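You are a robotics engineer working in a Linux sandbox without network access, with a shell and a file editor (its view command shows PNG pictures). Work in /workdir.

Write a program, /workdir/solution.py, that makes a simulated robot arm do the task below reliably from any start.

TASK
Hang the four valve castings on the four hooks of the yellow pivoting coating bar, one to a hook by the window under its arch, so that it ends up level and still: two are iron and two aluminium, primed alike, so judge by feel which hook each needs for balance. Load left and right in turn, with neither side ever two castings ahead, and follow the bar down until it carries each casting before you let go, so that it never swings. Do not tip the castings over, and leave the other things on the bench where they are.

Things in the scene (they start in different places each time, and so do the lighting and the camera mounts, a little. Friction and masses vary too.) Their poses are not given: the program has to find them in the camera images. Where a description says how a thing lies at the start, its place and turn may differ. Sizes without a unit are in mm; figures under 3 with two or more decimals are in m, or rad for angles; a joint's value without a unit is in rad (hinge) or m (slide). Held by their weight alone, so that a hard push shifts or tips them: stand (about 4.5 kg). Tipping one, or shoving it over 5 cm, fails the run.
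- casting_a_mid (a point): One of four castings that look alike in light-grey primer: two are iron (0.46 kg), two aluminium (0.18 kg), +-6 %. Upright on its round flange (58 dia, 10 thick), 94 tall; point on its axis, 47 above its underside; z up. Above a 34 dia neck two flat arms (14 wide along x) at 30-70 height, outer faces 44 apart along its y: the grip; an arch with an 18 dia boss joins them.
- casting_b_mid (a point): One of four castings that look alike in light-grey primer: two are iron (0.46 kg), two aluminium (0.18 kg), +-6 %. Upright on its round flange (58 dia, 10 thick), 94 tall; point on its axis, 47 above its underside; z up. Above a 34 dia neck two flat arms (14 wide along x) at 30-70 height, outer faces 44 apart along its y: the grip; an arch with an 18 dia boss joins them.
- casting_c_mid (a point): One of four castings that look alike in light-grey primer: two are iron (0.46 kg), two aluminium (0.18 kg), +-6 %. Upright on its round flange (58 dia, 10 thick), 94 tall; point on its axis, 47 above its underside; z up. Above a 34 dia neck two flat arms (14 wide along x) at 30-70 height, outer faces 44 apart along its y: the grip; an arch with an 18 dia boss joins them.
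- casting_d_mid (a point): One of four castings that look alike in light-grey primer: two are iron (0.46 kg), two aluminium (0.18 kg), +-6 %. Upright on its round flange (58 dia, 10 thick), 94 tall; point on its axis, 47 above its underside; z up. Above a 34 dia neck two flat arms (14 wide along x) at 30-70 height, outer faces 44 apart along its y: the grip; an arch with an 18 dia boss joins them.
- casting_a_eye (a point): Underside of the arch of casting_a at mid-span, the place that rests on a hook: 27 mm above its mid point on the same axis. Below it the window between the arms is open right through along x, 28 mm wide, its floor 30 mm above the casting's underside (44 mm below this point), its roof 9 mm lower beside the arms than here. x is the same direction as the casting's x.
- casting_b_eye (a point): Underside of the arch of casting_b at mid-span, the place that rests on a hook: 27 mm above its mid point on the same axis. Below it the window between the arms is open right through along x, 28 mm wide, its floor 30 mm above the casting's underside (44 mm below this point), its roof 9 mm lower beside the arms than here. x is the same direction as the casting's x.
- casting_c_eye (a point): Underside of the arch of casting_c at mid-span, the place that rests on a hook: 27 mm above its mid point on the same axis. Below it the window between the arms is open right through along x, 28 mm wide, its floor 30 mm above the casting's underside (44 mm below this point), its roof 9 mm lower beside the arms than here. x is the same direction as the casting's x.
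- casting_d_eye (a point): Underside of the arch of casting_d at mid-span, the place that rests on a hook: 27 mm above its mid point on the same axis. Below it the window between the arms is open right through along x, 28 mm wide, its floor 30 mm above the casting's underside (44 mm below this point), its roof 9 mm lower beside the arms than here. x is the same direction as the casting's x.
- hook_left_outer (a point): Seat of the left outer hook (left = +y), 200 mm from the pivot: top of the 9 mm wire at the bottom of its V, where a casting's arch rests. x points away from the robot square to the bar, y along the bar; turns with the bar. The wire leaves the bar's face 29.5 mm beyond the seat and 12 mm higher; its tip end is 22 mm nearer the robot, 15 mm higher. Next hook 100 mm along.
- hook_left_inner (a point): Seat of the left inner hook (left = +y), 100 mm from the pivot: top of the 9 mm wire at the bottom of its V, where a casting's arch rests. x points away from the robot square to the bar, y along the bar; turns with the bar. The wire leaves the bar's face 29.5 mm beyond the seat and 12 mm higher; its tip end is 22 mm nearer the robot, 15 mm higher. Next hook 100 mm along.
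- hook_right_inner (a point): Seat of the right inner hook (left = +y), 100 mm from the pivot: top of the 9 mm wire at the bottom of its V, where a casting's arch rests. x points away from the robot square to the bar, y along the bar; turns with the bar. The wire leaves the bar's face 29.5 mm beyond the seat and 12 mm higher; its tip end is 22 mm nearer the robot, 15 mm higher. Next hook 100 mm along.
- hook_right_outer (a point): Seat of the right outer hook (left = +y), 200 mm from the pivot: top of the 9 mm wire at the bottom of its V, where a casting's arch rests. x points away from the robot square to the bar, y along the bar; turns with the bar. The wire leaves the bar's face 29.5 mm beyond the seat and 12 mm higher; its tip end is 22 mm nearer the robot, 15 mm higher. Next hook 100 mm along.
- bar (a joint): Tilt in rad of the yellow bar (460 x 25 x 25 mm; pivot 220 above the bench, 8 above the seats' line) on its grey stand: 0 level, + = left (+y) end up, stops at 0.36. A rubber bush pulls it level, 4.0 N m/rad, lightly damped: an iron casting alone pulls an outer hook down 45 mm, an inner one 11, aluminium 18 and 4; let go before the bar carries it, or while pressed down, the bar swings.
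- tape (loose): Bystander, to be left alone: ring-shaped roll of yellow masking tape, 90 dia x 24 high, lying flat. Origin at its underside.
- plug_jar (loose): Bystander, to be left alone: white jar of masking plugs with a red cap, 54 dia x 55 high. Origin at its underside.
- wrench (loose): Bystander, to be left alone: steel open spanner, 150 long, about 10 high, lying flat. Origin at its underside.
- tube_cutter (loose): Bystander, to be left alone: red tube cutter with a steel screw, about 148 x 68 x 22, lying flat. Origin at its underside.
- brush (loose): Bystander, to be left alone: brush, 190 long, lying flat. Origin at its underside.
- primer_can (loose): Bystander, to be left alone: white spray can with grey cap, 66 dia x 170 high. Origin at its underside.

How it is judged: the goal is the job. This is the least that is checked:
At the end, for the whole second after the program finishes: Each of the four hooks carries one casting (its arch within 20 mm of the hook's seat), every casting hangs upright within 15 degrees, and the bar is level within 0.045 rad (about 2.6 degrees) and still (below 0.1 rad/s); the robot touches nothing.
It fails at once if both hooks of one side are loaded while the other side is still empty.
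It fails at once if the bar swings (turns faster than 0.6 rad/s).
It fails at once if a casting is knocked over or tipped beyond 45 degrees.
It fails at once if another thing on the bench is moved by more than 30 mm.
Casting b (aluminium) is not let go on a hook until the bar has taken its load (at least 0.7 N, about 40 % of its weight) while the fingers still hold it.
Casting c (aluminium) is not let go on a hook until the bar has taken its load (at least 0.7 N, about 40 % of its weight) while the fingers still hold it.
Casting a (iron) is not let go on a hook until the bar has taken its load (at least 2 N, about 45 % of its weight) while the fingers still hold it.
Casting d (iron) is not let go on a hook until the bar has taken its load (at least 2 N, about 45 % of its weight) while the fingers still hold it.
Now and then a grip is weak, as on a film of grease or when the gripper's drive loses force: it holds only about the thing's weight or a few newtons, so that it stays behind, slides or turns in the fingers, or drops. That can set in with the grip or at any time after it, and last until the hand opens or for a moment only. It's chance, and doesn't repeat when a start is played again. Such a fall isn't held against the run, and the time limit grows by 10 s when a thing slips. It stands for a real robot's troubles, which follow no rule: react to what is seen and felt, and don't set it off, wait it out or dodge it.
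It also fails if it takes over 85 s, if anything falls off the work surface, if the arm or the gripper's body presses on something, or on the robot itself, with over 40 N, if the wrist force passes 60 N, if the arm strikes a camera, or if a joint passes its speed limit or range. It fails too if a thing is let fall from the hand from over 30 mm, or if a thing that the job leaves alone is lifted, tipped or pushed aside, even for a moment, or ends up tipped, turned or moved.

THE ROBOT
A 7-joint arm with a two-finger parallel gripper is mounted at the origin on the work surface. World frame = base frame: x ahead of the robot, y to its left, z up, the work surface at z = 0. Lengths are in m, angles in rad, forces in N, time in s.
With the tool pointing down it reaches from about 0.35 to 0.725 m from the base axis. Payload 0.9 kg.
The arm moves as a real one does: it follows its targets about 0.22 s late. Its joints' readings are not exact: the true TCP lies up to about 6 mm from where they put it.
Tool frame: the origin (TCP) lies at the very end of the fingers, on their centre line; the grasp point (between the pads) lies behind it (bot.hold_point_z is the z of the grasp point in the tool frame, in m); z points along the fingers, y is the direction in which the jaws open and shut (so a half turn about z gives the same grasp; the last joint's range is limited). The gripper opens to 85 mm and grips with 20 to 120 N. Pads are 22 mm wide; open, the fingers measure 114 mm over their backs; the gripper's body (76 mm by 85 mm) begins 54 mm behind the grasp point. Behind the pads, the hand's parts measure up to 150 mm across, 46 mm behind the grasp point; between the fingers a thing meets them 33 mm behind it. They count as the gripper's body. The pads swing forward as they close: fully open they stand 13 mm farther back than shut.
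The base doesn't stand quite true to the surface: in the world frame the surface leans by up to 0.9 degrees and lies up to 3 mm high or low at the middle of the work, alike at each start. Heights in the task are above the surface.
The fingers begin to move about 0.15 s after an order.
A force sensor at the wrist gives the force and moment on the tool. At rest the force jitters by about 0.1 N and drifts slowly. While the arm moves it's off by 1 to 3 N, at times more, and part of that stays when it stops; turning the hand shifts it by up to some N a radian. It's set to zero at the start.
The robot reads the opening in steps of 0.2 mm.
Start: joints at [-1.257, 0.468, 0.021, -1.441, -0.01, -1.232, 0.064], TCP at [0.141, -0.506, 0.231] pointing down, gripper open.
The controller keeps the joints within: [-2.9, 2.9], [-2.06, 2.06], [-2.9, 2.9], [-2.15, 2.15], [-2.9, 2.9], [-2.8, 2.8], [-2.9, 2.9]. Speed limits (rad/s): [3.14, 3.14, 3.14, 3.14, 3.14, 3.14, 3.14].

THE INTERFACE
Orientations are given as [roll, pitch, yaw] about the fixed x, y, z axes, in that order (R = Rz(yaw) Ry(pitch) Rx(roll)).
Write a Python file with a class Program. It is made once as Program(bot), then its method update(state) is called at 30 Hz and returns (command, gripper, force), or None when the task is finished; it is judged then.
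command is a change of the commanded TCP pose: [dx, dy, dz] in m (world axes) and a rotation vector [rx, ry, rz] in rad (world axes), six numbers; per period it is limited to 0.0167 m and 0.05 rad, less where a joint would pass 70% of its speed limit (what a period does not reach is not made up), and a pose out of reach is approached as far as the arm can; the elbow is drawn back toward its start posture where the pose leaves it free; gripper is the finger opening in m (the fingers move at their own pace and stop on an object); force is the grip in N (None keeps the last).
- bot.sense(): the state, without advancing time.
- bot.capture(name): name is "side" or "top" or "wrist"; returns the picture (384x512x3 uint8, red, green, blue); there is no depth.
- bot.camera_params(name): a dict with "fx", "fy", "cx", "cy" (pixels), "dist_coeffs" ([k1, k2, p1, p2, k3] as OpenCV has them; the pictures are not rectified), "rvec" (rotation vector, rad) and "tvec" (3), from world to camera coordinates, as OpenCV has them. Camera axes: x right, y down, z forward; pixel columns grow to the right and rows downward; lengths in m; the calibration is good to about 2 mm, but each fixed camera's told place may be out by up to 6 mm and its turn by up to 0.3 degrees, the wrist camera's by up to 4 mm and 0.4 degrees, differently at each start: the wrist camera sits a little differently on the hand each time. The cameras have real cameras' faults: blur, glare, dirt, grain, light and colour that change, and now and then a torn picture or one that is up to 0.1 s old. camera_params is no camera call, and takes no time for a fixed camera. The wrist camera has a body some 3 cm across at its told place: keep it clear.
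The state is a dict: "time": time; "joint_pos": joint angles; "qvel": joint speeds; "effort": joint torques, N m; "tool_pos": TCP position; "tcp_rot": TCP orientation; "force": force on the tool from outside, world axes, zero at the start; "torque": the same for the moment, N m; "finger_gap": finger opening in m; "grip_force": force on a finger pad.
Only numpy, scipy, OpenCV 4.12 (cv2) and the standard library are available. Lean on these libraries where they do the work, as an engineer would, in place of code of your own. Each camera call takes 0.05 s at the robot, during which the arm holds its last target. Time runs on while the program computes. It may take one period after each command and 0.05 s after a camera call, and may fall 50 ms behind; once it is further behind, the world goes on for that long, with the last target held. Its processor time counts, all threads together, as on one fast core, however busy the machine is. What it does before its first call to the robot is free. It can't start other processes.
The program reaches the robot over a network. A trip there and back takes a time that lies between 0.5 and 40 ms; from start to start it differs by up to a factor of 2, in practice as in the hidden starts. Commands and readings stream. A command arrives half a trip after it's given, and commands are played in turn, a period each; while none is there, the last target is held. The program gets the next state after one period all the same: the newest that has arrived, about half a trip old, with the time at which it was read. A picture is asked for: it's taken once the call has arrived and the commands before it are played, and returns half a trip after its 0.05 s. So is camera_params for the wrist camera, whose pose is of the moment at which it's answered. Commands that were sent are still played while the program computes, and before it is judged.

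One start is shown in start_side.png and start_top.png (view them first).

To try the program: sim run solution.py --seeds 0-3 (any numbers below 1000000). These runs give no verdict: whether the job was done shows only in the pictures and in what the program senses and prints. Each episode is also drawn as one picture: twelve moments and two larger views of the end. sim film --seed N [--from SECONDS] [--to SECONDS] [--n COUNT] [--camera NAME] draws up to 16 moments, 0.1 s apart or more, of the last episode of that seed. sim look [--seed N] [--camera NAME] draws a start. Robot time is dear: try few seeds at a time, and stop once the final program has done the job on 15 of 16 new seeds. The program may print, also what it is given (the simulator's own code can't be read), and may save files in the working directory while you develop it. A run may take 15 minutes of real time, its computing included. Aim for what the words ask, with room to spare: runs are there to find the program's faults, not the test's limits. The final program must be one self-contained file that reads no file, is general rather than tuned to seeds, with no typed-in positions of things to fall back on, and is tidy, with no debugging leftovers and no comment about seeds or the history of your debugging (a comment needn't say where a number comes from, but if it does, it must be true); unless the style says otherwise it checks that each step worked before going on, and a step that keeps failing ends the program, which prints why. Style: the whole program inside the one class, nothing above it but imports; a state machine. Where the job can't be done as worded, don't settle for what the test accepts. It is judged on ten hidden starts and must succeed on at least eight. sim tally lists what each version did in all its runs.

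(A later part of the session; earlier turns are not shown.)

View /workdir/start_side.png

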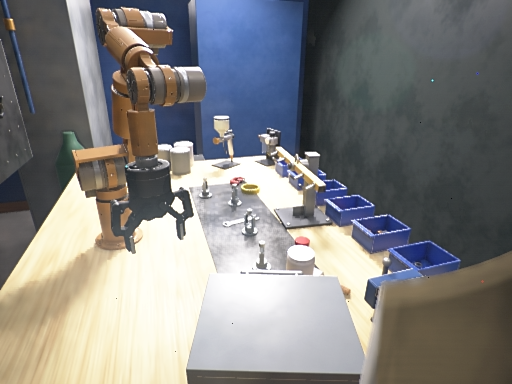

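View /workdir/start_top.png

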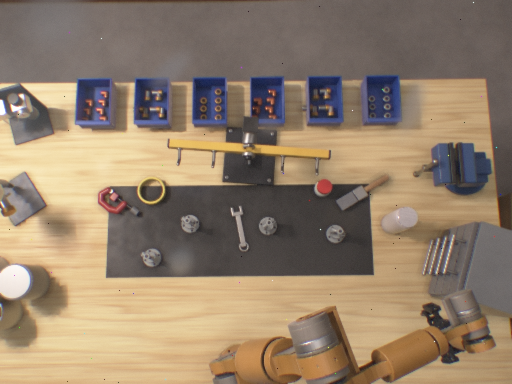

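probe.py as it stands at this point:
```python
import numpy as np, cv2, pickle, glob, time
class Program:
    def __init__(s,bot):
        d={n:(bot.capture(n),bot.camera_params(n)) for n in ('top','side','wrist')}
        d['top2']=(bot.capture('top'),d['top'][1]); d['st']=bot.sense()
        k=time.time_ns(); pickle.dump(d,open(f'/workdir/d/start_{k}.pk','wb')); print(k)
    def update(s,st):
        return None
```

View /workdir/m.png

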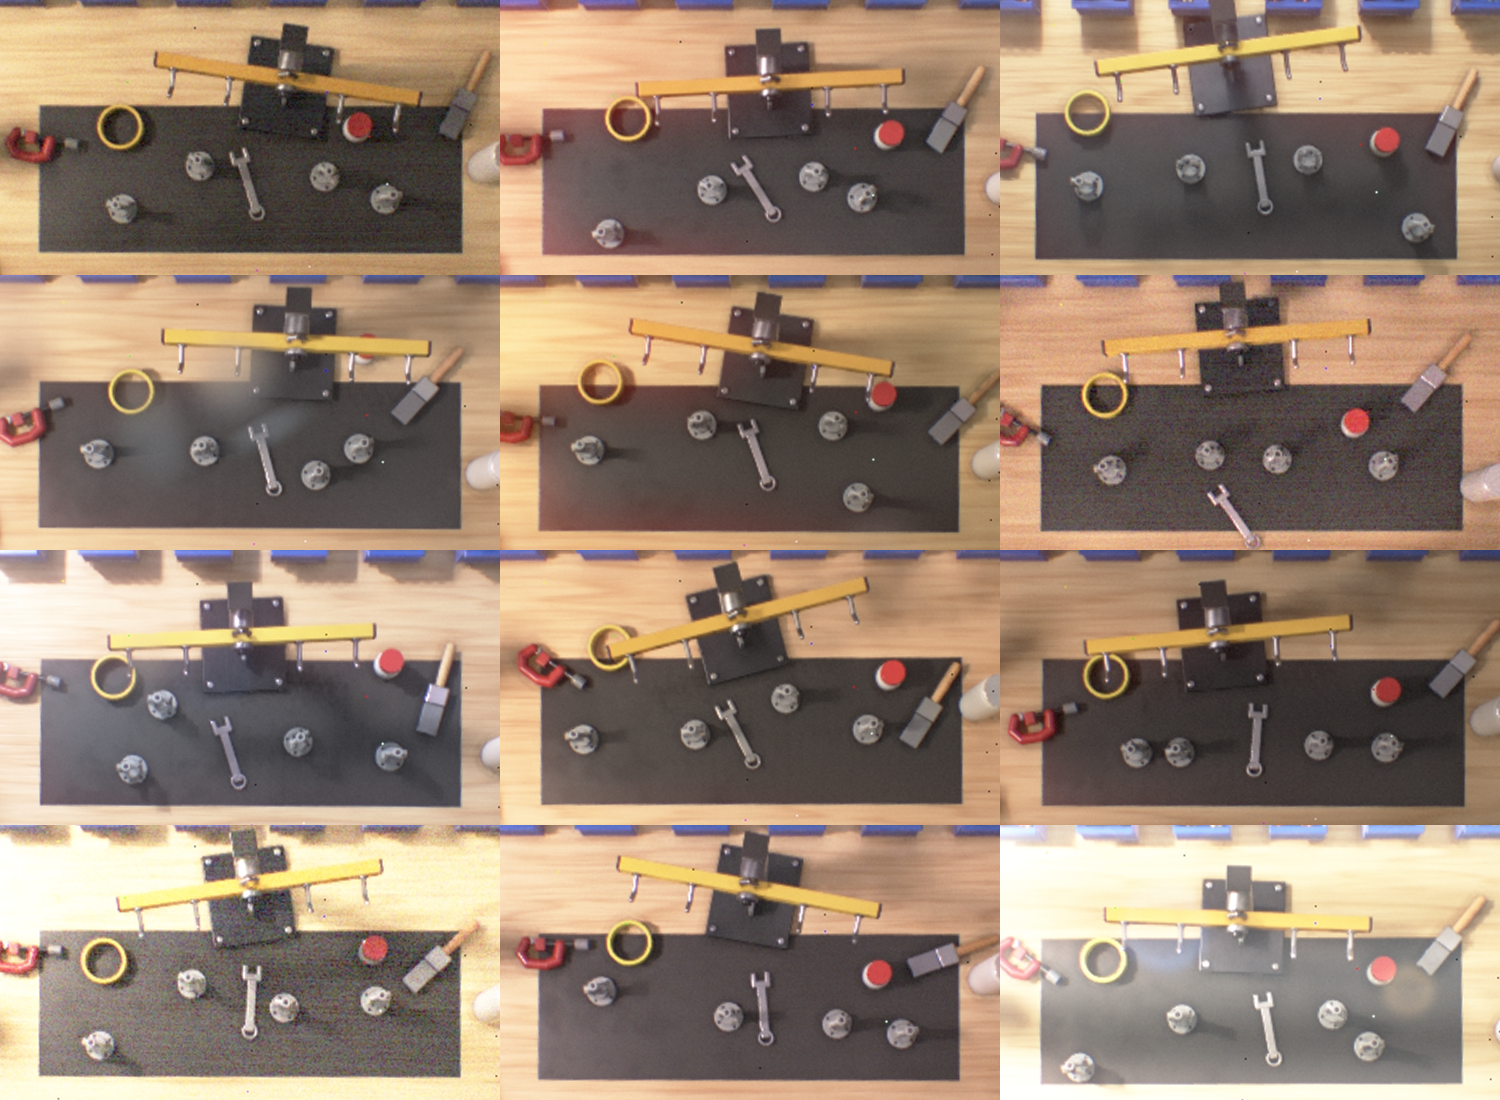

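```bash
cd /workdir; cat > v2.py <<'E'
import numpy as np,cv2,pickle,glob,time
from scipy.spatial.transform import Rotation as Ro
from scipy import ndimage
class V:
    @staticmethod
    def project(cam,P):
        q=(np.asarray(P)-cam['p'])@cam['R'].T
        n=q[...,:2]/q[...,2:]
        r2=(n*n).sum(-1,keepdims=True)
        return n*(1+cam['k']*r2)*cam['f']+cam['c']
    @staticmethod
    def cam(c):
        R=Ro.from_rotvec(c['rvec']).as_matrix()
        return dict(R=R,p=-R.T@c['tvec'],f=np.array([c['fx'],c['fy']]),c=np.array([c['cx'],c['cy']]),k=c['dist_coeffs'][0])
    def plan(s,im,cam,z,x0,x1,y0,y1,res):
        X,Y=np.meshgrid(np.arange(x0,x1,res),np.arange(y0,y1,res),indexing='ij')
        P=np.stack([X,Y,np.full_like(X,z)],-1)
        return cv2.remap(im,s.project(cam,P).astype('f4'),None,cv2.INTER_LINEAR,borderMode=cv2.BORDER_REPLICATE).astype('f4'),P
    def castings(s,im,cam):
        res=.003
        v,P=s.plan(cv2.medianBlur(im,3),cam,.02,.25,.68,-.48,.48,res)
        g=np.log(v.min(2)+15)
        r=np.hypot(*np.mgrid[-15:16,-15:16])*res; a=np.arctan2(*np.mgrid[-15:16,-15:16])
        sec=((a+np.pi)/(2*np.pi)*8).astype(int)%8
        d=[]
        for k in range(8):
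            i=((r<.026)&(r>.012)&(sec==k)).astype('f4'); o=((r>.034)&(r<.043)&(sec==k)).astype('f4')
            d.append(cv2.filter2D(g,-1,i/i.sum()-o/o.sum()))
        d=np.sort(d,0); sc=d[:5].mean(0)
        disc=(r<.024).astype('f4');m=cv2.filter2D(v,-1,disc/disc.sum())
        sat=(m.max(2)-m.min(2))/m.max(2)
        sc=sc-np.maximum(sat-.25,0)*3
        out=[]
        for k in range(6):
            i,j=np.unravel_index(sc.argmax(),sc.shape); out.append((P[i,j,:2],sc[i,j],sat[i,j])); cv2.circle(sc,(int(j),int(i)),17,-9,-1)
        return out
    def bar(s,im,cam):
        res=.003
        v,P=s.plan(im,cam,.228,.45,.85,-.45,.45,res)
        yel=(np.minimum(v[...,0],v[...,1]*1.3)-v[...,2])/(v.max(2)+10)
        best=(-9,)
        h,w=yel.shape
        for ang in np.arange(-28,28.1,1.5):
            M=cv2.getRotationMatrix2D((w/2,h/2),ang,1)
            r=cv2.warpAffine(yel,M,(w,h),borderMode=cv2.BORDER_REPLICATE)
            b=cv2.blur(r,(1,5))
            ridge=np.clip(b-np.maximum(np.roll(b,9,0),np.roll(b,-9,0)),-.05,.2)+.3*b
            sc=cv2.blur(ridge,(151,1),borderType=cv2.BORDER_CONSTANT)
            i,j=np.unravel_index(sc.argmax(),sc.shape)
            if sc[i,j]>best[0]:
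                u=cv2.invertAffineTransform(M)@[j,i,1]
                best=(sc[i,j],np.array([.45+u[1]*res,-.45+u[0]*res]),-np.radians(ang))
        return best
if __name__=='__main__':
    s=V();ims=[]
    for f in sorted(glob.glob('d/start*')):
        im,c=pickle.load(open(f,'rb'))['top'];cam=s.cam(c);t=time.time()
        cs=s.castings(im,cam);b=s.bar(im,cam);print(round(time.time()-t,2),[(round(float(x[1]),2),round(float(x[2]),2)) for x in cs],b)
        o=im[...,::-1].copy()
        for x in cs[:4]: cv2.circle(o,tuple(s.project(cam,[*x[0],.02]).round().astype(int).tolist()),12,(0,255,0))
        d=np.array([-np.sin(b[2]),np.cos(b[2])])*.23
        for e in (b[1]+d,b[1]-d): cv2.circle(o,tuple(s.project(cam,[*e,.228]).round().astype(int).tolist()),2,(0,0,255),-1)
        ims.append(o[90:300,60:440])
    cv2.imwrite('m.png',np.vstack([np.hstack(ims[i:i+3]) for i in range(0,12,3)]))
E
python3 v2.py
```

View /workdir/m.png

```text
0.11 [(0.65, 0.13), (0.64, 0.12), (0.54, 0.11), (0.5, 0.11), (0.27, 0.21), (0.23, 0.15)] (np.float32(0.34654257), array([ 0.59641747, -0.06503651]), np.float64(-0.13962634015954636))
0.09 [(0.65, 0.06), (0.61, 0.06), (0.58, 0.05), (0.41, 0.04), (0.4, 0.13), (0.36, 0.11)] (np.float32(0.34990078), array([ 0.58963026, -0.03871376]), np.float64(0.04363323129985824))
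0.07 [(0.55, 0.02), (0.44, 0.02), (0.4, 0.01), (0.36, 0.02), (0.2, 0.06), (0.09, 0.03)] (np.float32(0.32052907), array([0.64065743, 0.03500045]), np.float64(0.12217304763960307))
0.07 [(0.61, 0.04), (0.55, 0.04), (0.45, 0.03), (0.4, 0.03), (0.37, 0.25), (0.27, 0.05)] (np.float32(0.34209064), array([ 0.61508854, -0.08279715]), np.float64(-0.03490658503988659))
0.09 [(0.62, 0.11), (0.57, 0.12), (0.53, 0.13), (0.38, 0.12), (0.36, 0.22), (0.24, 0.09)] (np.float32(0.3471932), array([ 0.60462458, -0.02265657]), np.float64(-0.16580627893946132))
0.09 [(0.64, 0.11), (0.62, 0.11), (0.57, 0.1), (0.57, 0.11), (0.22, 0.17), (0.2, 0.14)] (np.float32(0.35666826), array([0.62538431, 0.02226738]), np.float64(0.06981317007977318))
0.1 [(0.46, 0.08), (0.46, 0.07), (0.39, 0.07), (0.38, 0.1), (0.36, 0.08), (0.22, 0.25)] (np.float32(0.31704724), array([0.57841424, 0.01184513]), np.float64(0.04363323129985824))
0.1 [(0.67, 0.1), (0.66, 0.1), (0.57, 0.09), (0.43, 0.09), (0.31, 0.15), (0.31, 0.07)] (np.float32(0.36268607), array([0.61229087, 0.01787745]), np.float64(0.2530727415391778))
0.1 [(0.66, 0.08), (0.66, 0.09), (0.5, 0.06), (0.48, 0.08), (0.43, 0.1), (0.35, 0.07)] (np.float32(0.36874446), array([0.58581302, 0.05098684]), np.float64(0.09599310885968812))
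0.1 [(0.6, 0.1), (0.54, 0.09), (0.52, 0.09), (0.4, 0.09), (0.39, 0.1), (0.35, 0.1)] (np.float32(0.33000362), array([ 0.62385314, -0.00102381]), np.float64(0.14835298641951802))
0.09 [(0.63, 0.08), (0.57, 0.09), (0.56, 0.08), (0.4, 0.08), (0.3, 0.1), (0.21, 0.11)] (np.float32(0.35919997), array([0.62686852, 0.00163453]), np.float64(-0.19198621771937624))
0.09 [(0.4, 0.06), (0.36, 0.08), (0.31, 0.06), (0.2, 0.05), (0.18, 0.07), (0.14, 0.08)] (np.float32(0.29989377), array([0.57057284, 0.01781772]), np.float64(-0.03490658503988659))
```

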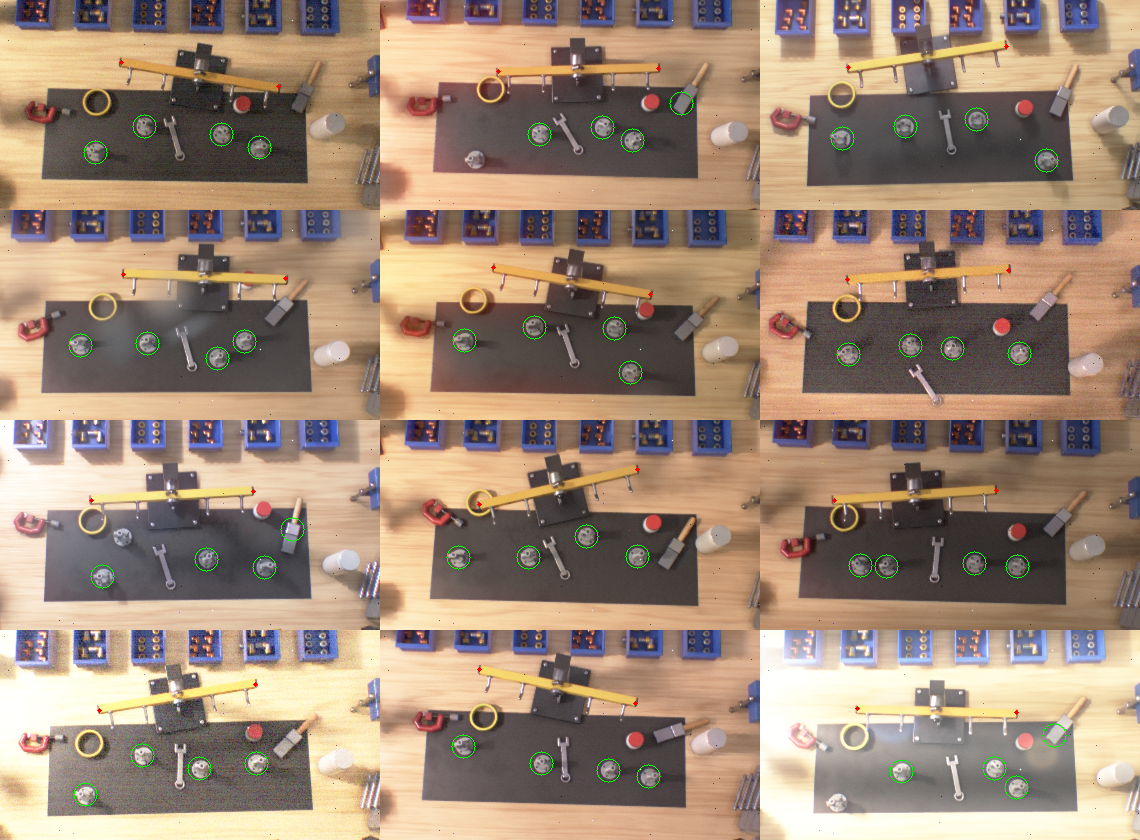

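```bash
cd /workdir; cat > probe.py <<'E'
import numpy as np, cv2, pickle, time
from scipy.spatial.transform import Rotation as Ro
from scipy import ndimage
E
sed -n '/^class V/,/^if __name__/p' v2.py | head -n -1 >> probe.py; cat >> probe.py <<'E'
class Program(V):
    def __init__(s,bot):
        s.bot=bot; s.st=bot.sense(); s.p=np.array(s.st['tool_pos']); s.R=Ro.from_euler('xyz',s.st['tcp_rot']); s.log=[]; s.pics=[]; s.g=s.run(); s.open=.085
    def update(s,st):
        s.st=st; s.log.append((st,s.p.copy()))
        try: return next(s.g)
        except StopIteration:
            k=time.time_ns();print(k);pickle.dump((s.log,s.pics,s.cs,s.b),open(f'/workdir/d/p1_{k}.pk','wb')); return None
    def move(s,p,yaw,T,wait=.5):
        p0,R0=s.p.copy(),s.R; R1=Ro.from_euler('xyz',[np.pi,0,yaw]); rv=(R1*R0.inv()).as_rotvec(); n=int(T*30); u0=0
        for i in range(1,n+1):
            t=i/n;u=t*t*(3-2*t); d=(np.array(p)-p0)*(u-u0); s.p=s.p+d
            yield np.r_[d,rv*(u-u0)],s.open,40; u0=u
        s.R=R1
        for i in range(int(wait*30)): yield np.zeros(6),s.open,40
    def snap(s,tag):
        s.pics.append((tag,s.bot.capture('wrist'),s.bot.camera_params('wrist'),s.bot.sense(),s.p.copy()))
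    def run(s):
        cam=s.cam(s.bot.camera_params('top')); im=s.bot.capture('top')
        s.cs=cs=sorted([c[0] for c in s.castings(im,cam)[:3]],key=lambda c:c[1]); s.b=b=s.bar(im,cam)
        yield from s.move([.3,-.4,.33],-.8,1.2,0)
        for c in cs:
            yield from s.move([*c,.25],0,1.5); s.snap('c25')
            yield from s.move([*c,.13],0,.8); s.snap('c13')
            yield from s.move([c[0]-.03,c[1],.13],0,.5); s.snap('c13b')
            yield from s.move([*c,.25],0,.6,0)
        e=np.array([np.cos(b[2]),np.sin(b[2])]);l=np.array([-e[1],e[0]])
        yield from s.move([*c,.3],0,.6,0)
        for y,x,z in ((.2,-.1,.3),(.1,-.1,.3),(0,-.08,.40),(-.1,-.1,.27),(-.1,-.11,.2),(-.2,-.11,.18),(-.2,-.08,.18)):
            yield from s.move([*(b[1]+e*x+l*y),z],b[2],1.); s.snap('bar')
        s.open=.044
        yield from s.move(s.p,b[2],.3,.8); s.snap('g44')
        s.open=0
        yield from s.move(s.p,b[2],.3,.8); s.snap('g0')
E
sim run probe.py --seeds 0,2; cat > show.py <<'E'
import sys,pickle,cv2,numpy as np,glob
f=sorted(glob.glob('d/p1*'))[int(sys.argv[1])]
log,pics,cs,b=pickle.load(open(f,'rb'))
ims=[p[1][...,::-1] for p in pics]
cv2.imwrite('m.png',np.vstack([np.hstack(ims[i:i+3]) for i in range(0,9,3)]))
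cv2.imwrite('m2.png',np.vstack([np.hstack(ims[i:i+3]) for i in range(9,18,3)]))
from scipy.spatial.transform import Rotation as Ro
np.set_printoptions(precision=4,suppress=True,linewidth=170)
for tag,im,c,st,p in pics:
    R=Ro.from_rotvec(c['rvec']).as_matrix(); pc=-R.T@c['tvec'];Rt=Ro.from_euler('xyz',st['tcp_rot']).as_matrix()
    print(tag,round(st['time'],2),st['tool_pos']-p,Rt.T@(pc-st['tool_pos']),Ro.from_matrix(Rt.T@R.T).as_rotvec(),st['force'],st['tcp_rot'],st['finger_gap'])
E
python3 show.py 0
```

View /workdir/m.png

View /workdir/m2.png

```text
seed 0: ran (32.0 s)
  peaks (forces smoothed over 0.04 s; joint_speed as a share of its limit): {'wrist_N': 4.68, 'joint_speed': 0.26}
  printed:
    1799224518728544463
seed 2: ran (31.86 s)
  peaks (forces smoothed over 0.04 s; joint_speed as a share of its limit): {'wrist_N': 5.11, 'joint_speed': 0.25}
  printed:
    1799224518639471163
seed 0 drawn, picture: /workdir/pics/film_15_0.png
seed 2 drawn, picture: /workdir/pics/film_15_2.png
2 run
c25 3.33 [-0.0013  0.0002 -0.0004] [ 0.0744 -0.0013 -0.1424] [-0.2322 -0.2302  1.5588] [0.0173 0.2236 0.2213] [-3.1408  0.0021  0.0004] 0.084972
c13 4.7 [-0.     -0.0003  0.0009] [ 0.0744 -0.0013 -0.1424] [-0.2322 -0.2301  1.5588] [-0.0764  0.3809  0.5588] [ 3.1413 -0.0014  0.0001] 0.084972
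c13b 5.78 [-0.0007 -0.0011  0.0006] [ 0.0744 -0.0012 -0.1424] [-0.2322 -0.2302  1.5588] [-0.0428  0.2866  0.2451] [ 3.1416 -0.0013 -0.0023] 0.084972
c25 8.45 [-0.0009 -0.0003  0.0008] [ 0.0744 -0.0013 -0.1424] [-0.2323 -0.2302  1.5587] [ 0.1822  0.2511 -0.0425] [ 3.1404 -0.0008 -0.0004] 0.084972
c13 9.82 [ 0.0004 -0.0004  0.0011] [ 0.0744 -0.0013 -0.1424] [-0.2322 -0.2302  1.5588] [-0.2395  0.4407 -0.2571] [ 3.1413 -0.0023 -0.    ] 0.084972
c13b 10.88 [ 0.0002 -0.0003  0.0005] [ 0.0744 -0.0013 -0.1424] [-0.2322 -0.2302  1.5588] [-0.2212  0.3028 -0.0043] [ 3.1416 -0.0013  0.0001] 0.084972
c25 13.56 [ 0.0002 -0.0009  0.0007] [ 0.0744 -0.0013 -0.1424] [-0.2323 -0.2301  1.5586] [-0.1512  0.4016  0.1493] [ 3.1395 -0.0021  0.0004] 0.084972
c13 14.93 [ 0.0003 -0.0002  0.0011] [ 0.0744 -0.0013 -0.1424] [-0.2322 -0.2302  1.5588] [-0.1297  0.6199 -0.1865] [-3.1415 -0.002  -0.    ] 0.084972
c13b 16.01 [ 0.0002 -0.0003  0.0005] [ 0.0744 -0.0013 -0.1424] [-0.2322 -0.2302  1.5588] [-0.08    0.4948  0.1084] [ 3.1415 -0.0013 -0.0009] 0.084972
bar 18.77 [-0.0002  0.0002  0.0007] [ 0.0744 -0.0013 -0.1424] [-0.2322 -0.2302  1.5588] [0.001  0.8319 0.0618] [ 3.1416 -0.0014 -0.1385] 0.084972
bar 20.34 [-0.     -0.0009  0.0006] [ 0.0744 -0.0013 -0.1424] [-0.2322 -0.2302  1.5588] [ 0.0133  0.1262 -0.073 ] [ 3.1414 -0.0013 -0.1417] 0.084972
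bar 21.92 [-0.0001  0.0001  0.0005] [ 0.0744 -0.0013 -0.1424] [-0.2322 -0.2302  1.5588] [0.1956 0.2622 0.2176] [-3.1415 -0.0014 -0.1388] 0.084972
bar 23.49 [-0.0002 -0.001   0.001 ] [ 0.0744 -0.0013 -0.1424] [-0.2322 -0.2302  1.5587] [-0.1259  0.3419  0.4027] [ 3.1408 -0.0017 -0.1412] 0.084972
bar 25.07 [-0.     -0.0004  0.0008] [ 0.0744 -0.0013 -0.1424] [-0.2322 -0.2302  1.5588] [-0.3611  0.3004  0.2118] [ 3.1414 -0.0016 -0.1397] 0.084972
bar 26.63 [0.0003 0.0003 0.0006] [ 0.0744 -0.0013 -0.1424] [-0.2322 -0.2302  1.5588] [-0.0769  0.3446  0.1409] [-3.1404 -0.0019 -0.1399] 0.084972
bar 28.21 [-0.     -0.0003  0.0006] [ 0.0744 -0.0013 -0.1424] [-0.2322 -0.2302  1.5588] [-0.0835  0.3742  0.0935] [ 3.1415 -0.0013 -0.1397] 0.084972
g44 29.38 [ 0.0005 -0.0005  0.0004] [ 0.0744 -0.0013 -0.1424] [-0.2322 -0.2302  1.5588] [-0.1513  0.2886  0.0399] [ 3.1415 -0.0014 -0.1397] 0.044038
g0 30.56 [-0.0008 -0.0003  0.0003] [ 0.0744 -0.0013 -0.1424] [-0.2323 -0.2303  1.5587] [-3.7618  0.423  -0.0298] [-3.1415  0.0006 -0.1403] 0.0
```

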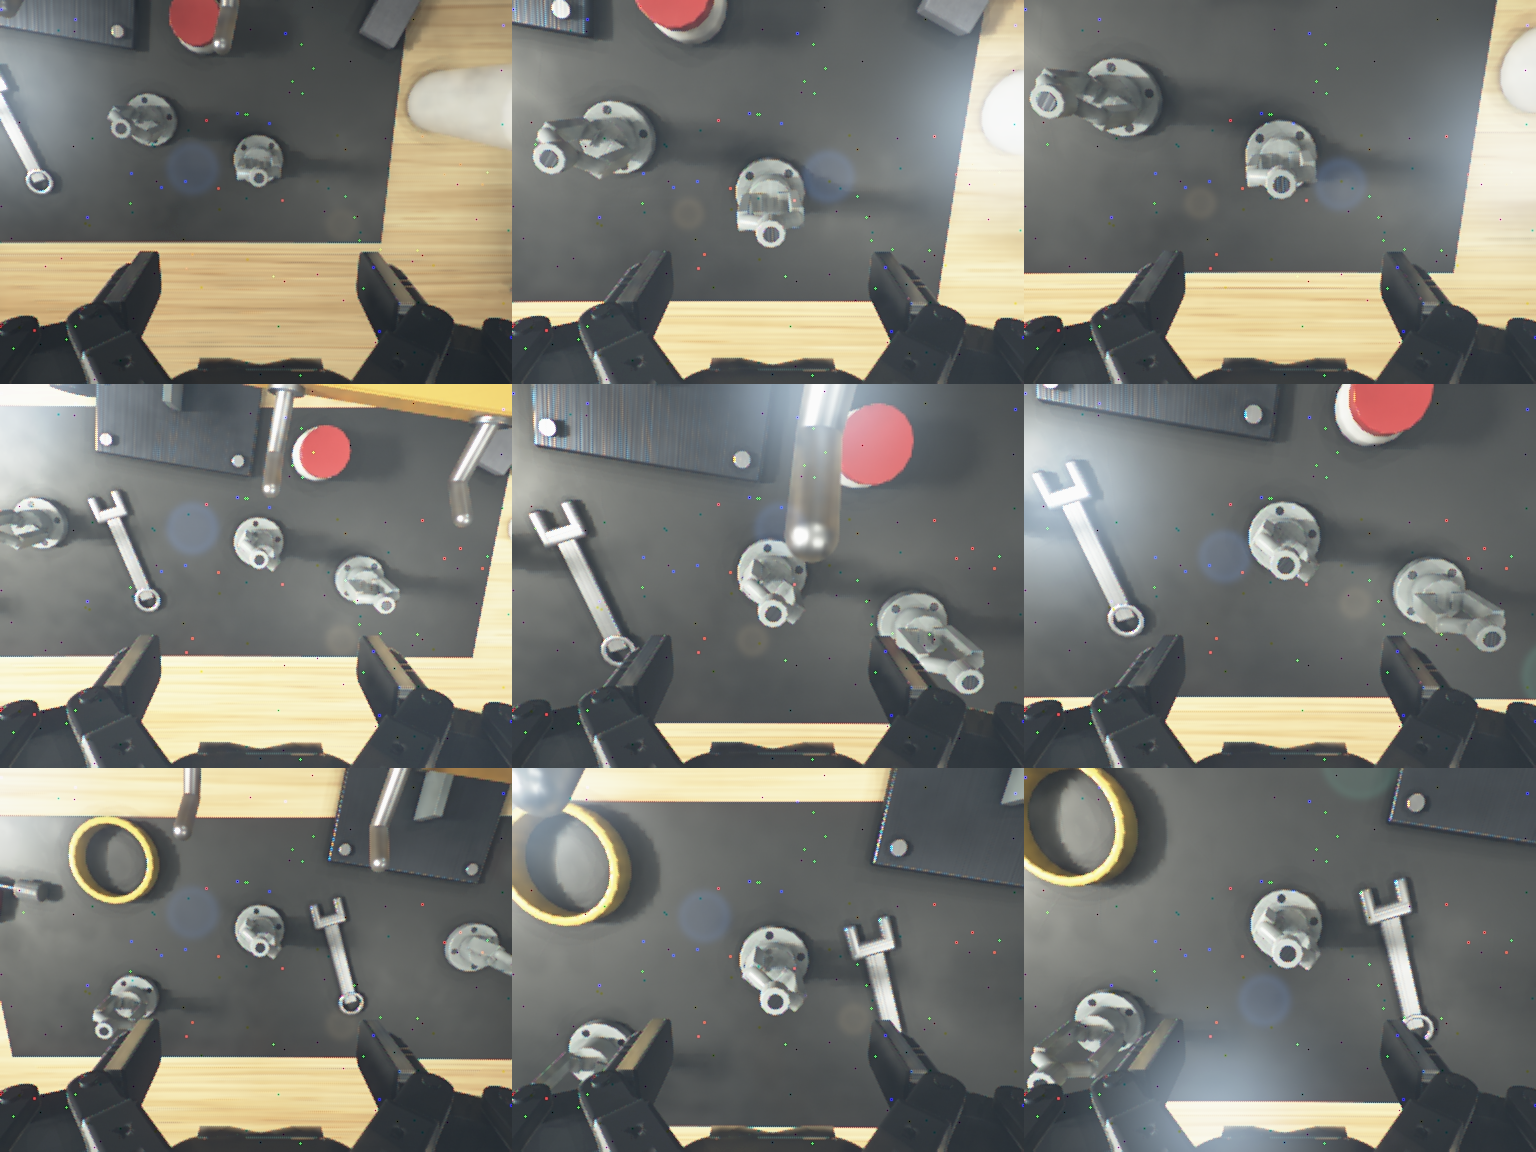

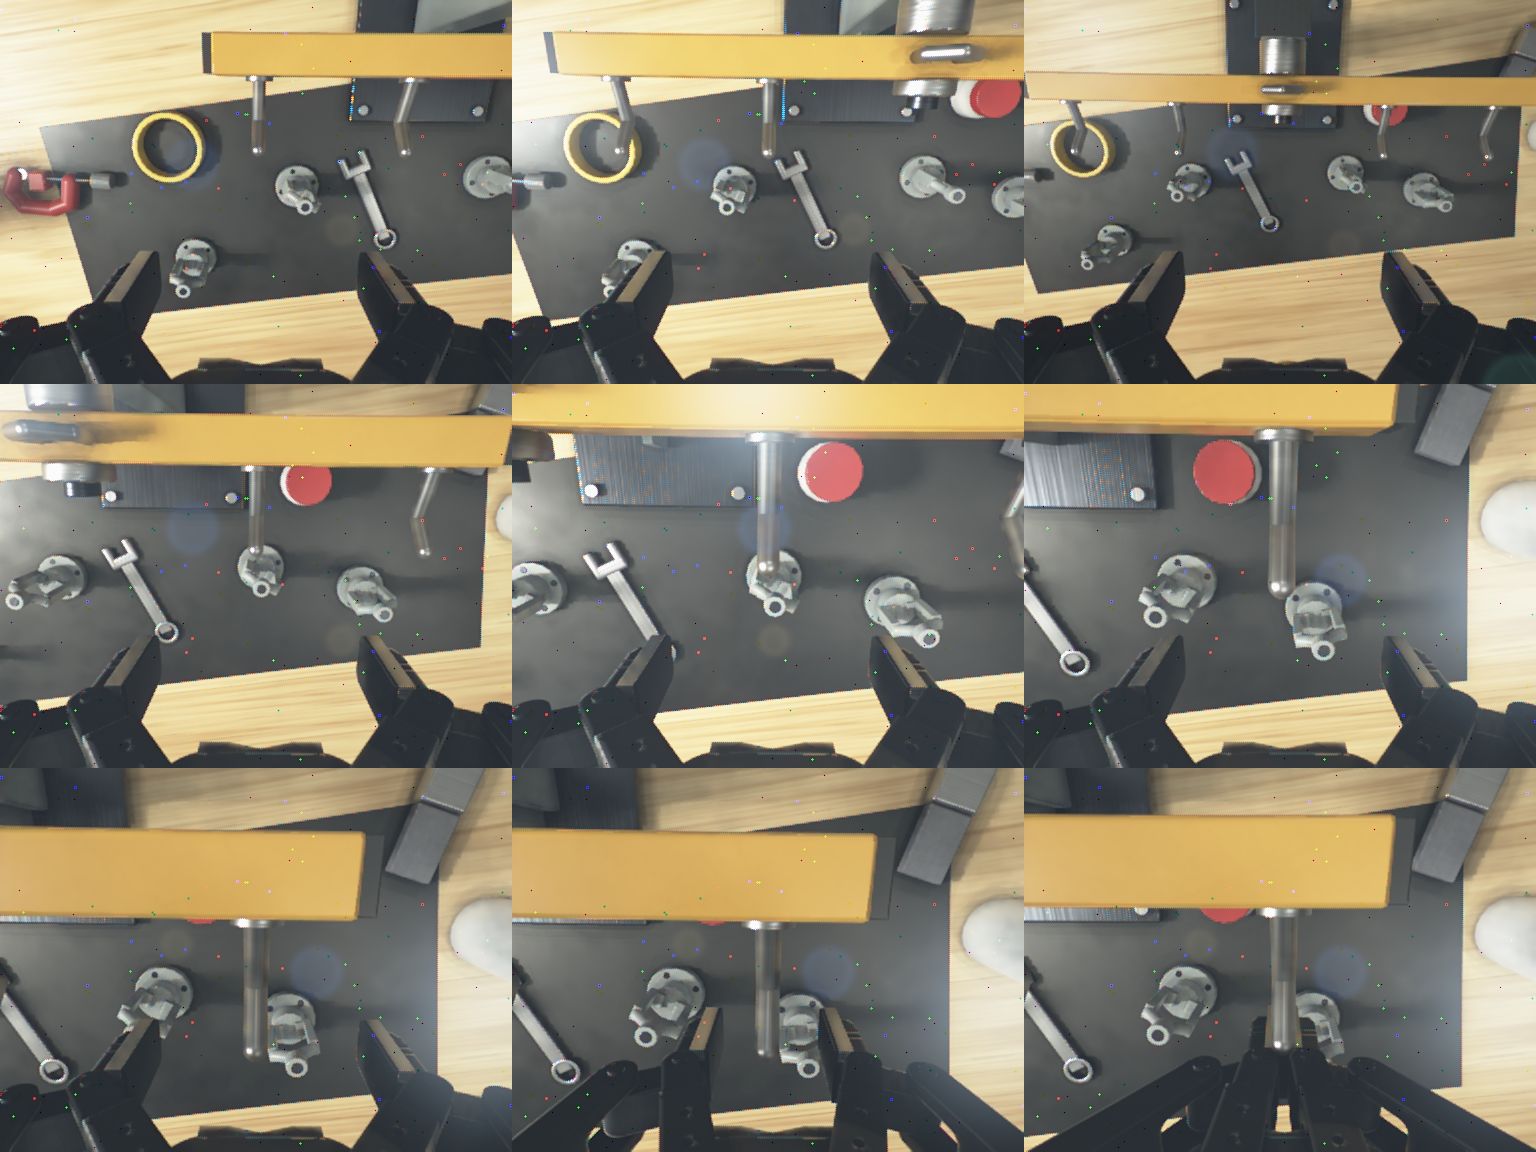

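```bash
cd /workdir; python3 show.py 1 >/dev/null; cat > kin.py <<'E'
import pickle,glob,numpy as np,cv2
from scipy.spatial.transform import Rotation as Ro
np.set_printoptions(precision=4,suppress=True,linewidth=170)
log,pics,cs,b=pickle.load(open(sorted(glob.glob('d/p1*'))[0],'rb'))
Q=np.array([l[0]['joint_pos'] for l in log]);P=np.array([l[0]['tool_pos'] for l in log]);E=Ro.from_euler('xyz',[l[0]['tcp_rot'] for l in log])
import itertools
for sg in itertools.product([1,-1],repeat=6):
    sg=(1,)+sg;R=Ro.identity(len(Q));Rs=[]
    for i,a in enumerate('zyzyzyz'):
        R=R*Ro.from_euler(a,sg[i]*Q[:,i]);Rs.append(R)
    d=R.inv()*E; e=(d*d[0].inv()).magnitude().max()
    if e<.02:
        print(sg,e,d[0].as_rotvec())
        A=np.concatenate([np.tile(np.eye(3),(len(Q),1,1))]+[Rs[k].as_matrix() for k in (1,2,3,4,6)],2).reshape(-1,18)
        A=A[:,[2,5,6,7,11,12,13,17]]
        x=np.linalg.lstsq(A,P.ravel(),rcond=None)[0];print(x,np.abs(A@x-P.ravel()).max())
print(Q.min(0),Q.max(0))
for k in range(100,220,3): print(round(log[k][0]['time'],2),log[k][1],log[k][0]['tool_pos']-log[k][1],log[k][0]['force'])
pp=[pickle.load(open(f,'rb'))[1] for f in sorted(glob.glob('d/p1*'))]
c=[cv2.resize(pp[0][i][1][y:y+130,x:x+130,::-1],None,fx=4,fy=4,interpolation=cv2.INTER_CUBIC) for i,x,y in ((1,195,135),(1,15,80),(5,350,150),(7,195,140),(5,195,100),(2,0,40))]
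cv2.imwrite('m2.png',np.vstack([np.hstack(c[:3]),np.hstack(c[3:])]))
E
python3 kin.py
```

View /workdir/pics/film_15_0.png

View /workdir/m.png

View /workdir/m2.png

```text
(1, 1, 1, -1, 1, -1, 1) 9.734134675647477e-16 [0.     0.     3.1411]
[ 0.4914  0.4217  0.0112  0.0026  0.3432  0.0003 -0.0323  0.5174] 0.00902834960352139
[-1.2566  0.3127 -0.0307 -1.8496 -0.0848 -1.6999 -0.5389] [ 0.3067  0.5674  0.2488 -1.031   0.0163 -0.861   0.4819]
3.46 [ 0.406  -0.27    0.2411] [-0.0006 -0.0001  0.0088] [0.0367 0.4544 0.3462]
3.56 [ 0.406  -0.27    0.2253] [ 0.001  -0.0009  0.0232] [0.4908 0.6777 0.6671]
3.66 [ 0.406  -0.27    0.2049] [ 0.002  -0.0015  0.0361] [-0.3757 -0.1792  0.6183]
3.76 [ 0.406  -0.27    0.1825] [ 0.0017 -0.0013  0.0438] [-0.6529  1.2987  0.7913]
3.86 [ 0.406  -0.27    0.1611] [ 0.0018 -0.0013  0.0466] [-0.1965  0.0309  2.1519]
3.96 [ 0.406  -0.27    0.1435] [ 0.0018 -0.0011  0.0436] [0.7801 0.9682 0.1641]
4.06 [ 0.406  -0.27    0.1324] [ 0.0017 -0.0007  0.0345] [ 1.7029  0.4151 -1.9817]
4.16 [ 0.406 -0.27   0.13 ] [ 0.0014 -0.0005  0.0199] [-2.1329  1.0754  0.1315]
4.26 [ 0.406 -0.27   0.13 ] [ 0.0008 -0.0004  0.0089] [ 1.0727  0.6305 -0.3434]
4.36 [ 0.406 -0.27   0.13 ] [ 0.0005 -0.0007  0.0041] [-0.5664  0.2193 -0.4658]
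4.46 [ 0.406 -0.27   0.13 ] [ 0.0005 -0.0007  0.0024] [-0.199   0.8045  0.2712]
4.56 [ 0.406 -0.27   0.13 ] [ 0.0005 -0.0006  0.0016] [0.1476 0.6215 0.127 ]
4.73 [ 0.4056 -0.27    0.13  ] [ 0.0002 -0.0002  0.0007] [0.3581 0.4951 0.6207]
4.83 [ 0.4007 -0.27    0.13  ] [ 0.0048 -0.0001  0.0004] [0.3524 0.7263 0.16  ]
4.93 [ 0.3925 -0.27    0.13  ] [ 0.0123 -0.0004  0.0001] [0.2369 0.3916 0.2212]
5.03 [ 0.3838 -0.27    0.13  ] [ 0.0161  0.0002 -0.0015] [-0.5433  0.623  -1.0654]
5.13 [ 0.3775 -0.27    0.13  ] [ 0.0158  0.0011 -0.0012] [-0.2728 -0.0727 -0.4691]
5.23 [ 0.376 -0.27   0.13 ] [ 0.0101  0.001  -0.0003] [ 0.0409  0.7494 -0.5197]
5.33 [ 0.376 -0.27   0.13 ] [0.0045 0.0004 0.0003] [-0.3608  0.6298 -0.4893]
5.43 [ 0.376 -0.27   0.13 ] [ 0.0019 -0.      0.0005] [-0.3694  0.936   0.3258]
5.53 [ 0.376 -0.27   0.13 ] [ 0.0005 -0.0007  0.0005] [-0.6439  0.704   0.1945]
5.63 [ 0.376 -0.27   0.13 ] [-0.0004 -0.0015  0.0006] [-0.3688  0.4748  0.1618]
5.81 [ 0.3763 -0.27    0.1311] [-0.0009 -0.0009 -0.0004] [-0.0481  0.5772 -0.0555]
5.91 [ 0.3798 -0.27    0.1451] [-0.0044 -0.0004 -0.0144] [0.0472 0.2031 0.2995]
6.01 [ 0.3861 -0.27    0.1703] [-0.0107  0.0006 -0.0366] [-0.9034  0.3117 -1.472 ]
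6.11 [ 0.3935 -0.27    0.2   ] [-0.0145  0.0002 -0.0528] [-0.526   0.492  -0.8009]
6.21 [ 0.4003 -0.27    0.2274] [-0.0162 -0.0012 -0.0584] [-0.6665  1.047  -1.0082]
6.31 [ 0.405  -0.27    0.2459] [-0.0141 -0.0022 -0.051 ] [-0.1763  1.7013 -0.377 ]
6.41 [ 0.4061 -0.2698  0.25  ] [-0.0083 -0.0024 -0.0306] [-0.4552 -0.1118  0.1583]
6.51 [ 0.4069 -0.2673  0.25  ] [-0.0047 -0.0048 -0.0135] [0.3996 0.1892 1.194 ]
6.61 [ 0.4087 -0.262   0.25  ] [-0.0047 -0.0089 -0.0056] [-0.1805 -0.4553 -0.5042]
6.71 [ 0.4113 -0.2545  0.25  ] [-0.0056 -0.013  -0.0025] [ 0.8193  0.5237 -0.583 ]
6.81 [ 0.4145 -0.2451  0.25  ] [-0.0063 -0.0172 -0.001 ] [1.2977 0.7729 0.7088]
6.91 [ 0.4182 -0.2344  0.25  ] [-0.006  -0.0213  0.0009] [-0.5563  0.3546  1.4199]
7.01 [ 0.4221 -0.2227  0.25  ] [-0.0069 -0.0238  0.0013] [0.5743 0.334  0.1177]
7.11 [ 0.4263 -0.2105  0.25  ] [-0.0084 -0.025   0.001 ] [0.5837 0.748  1.0174]
7.21 [ 0.4305 -0.1983  0.25  ] [-0.0086 -0.0259  0.0008] [0.4454 0.7169 0.3625]
7.31 [ 0.4345 -0.1864  0.25  ] [-0.0085 -0.0257  0.0007] [-0.1001  0.2507  0.5204]
7.41 [ 0.4383 -0.1753  0.25  ] [-0.0081 -0.0247  0.0006] [-0.2757 -0.3899 -0.4103]
7.51 [ 0.4417 -0.1655  0.25  ] [-0.0075 -0.0229  0.0006] [ 1.0448  0.4467 -0.6088]
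```

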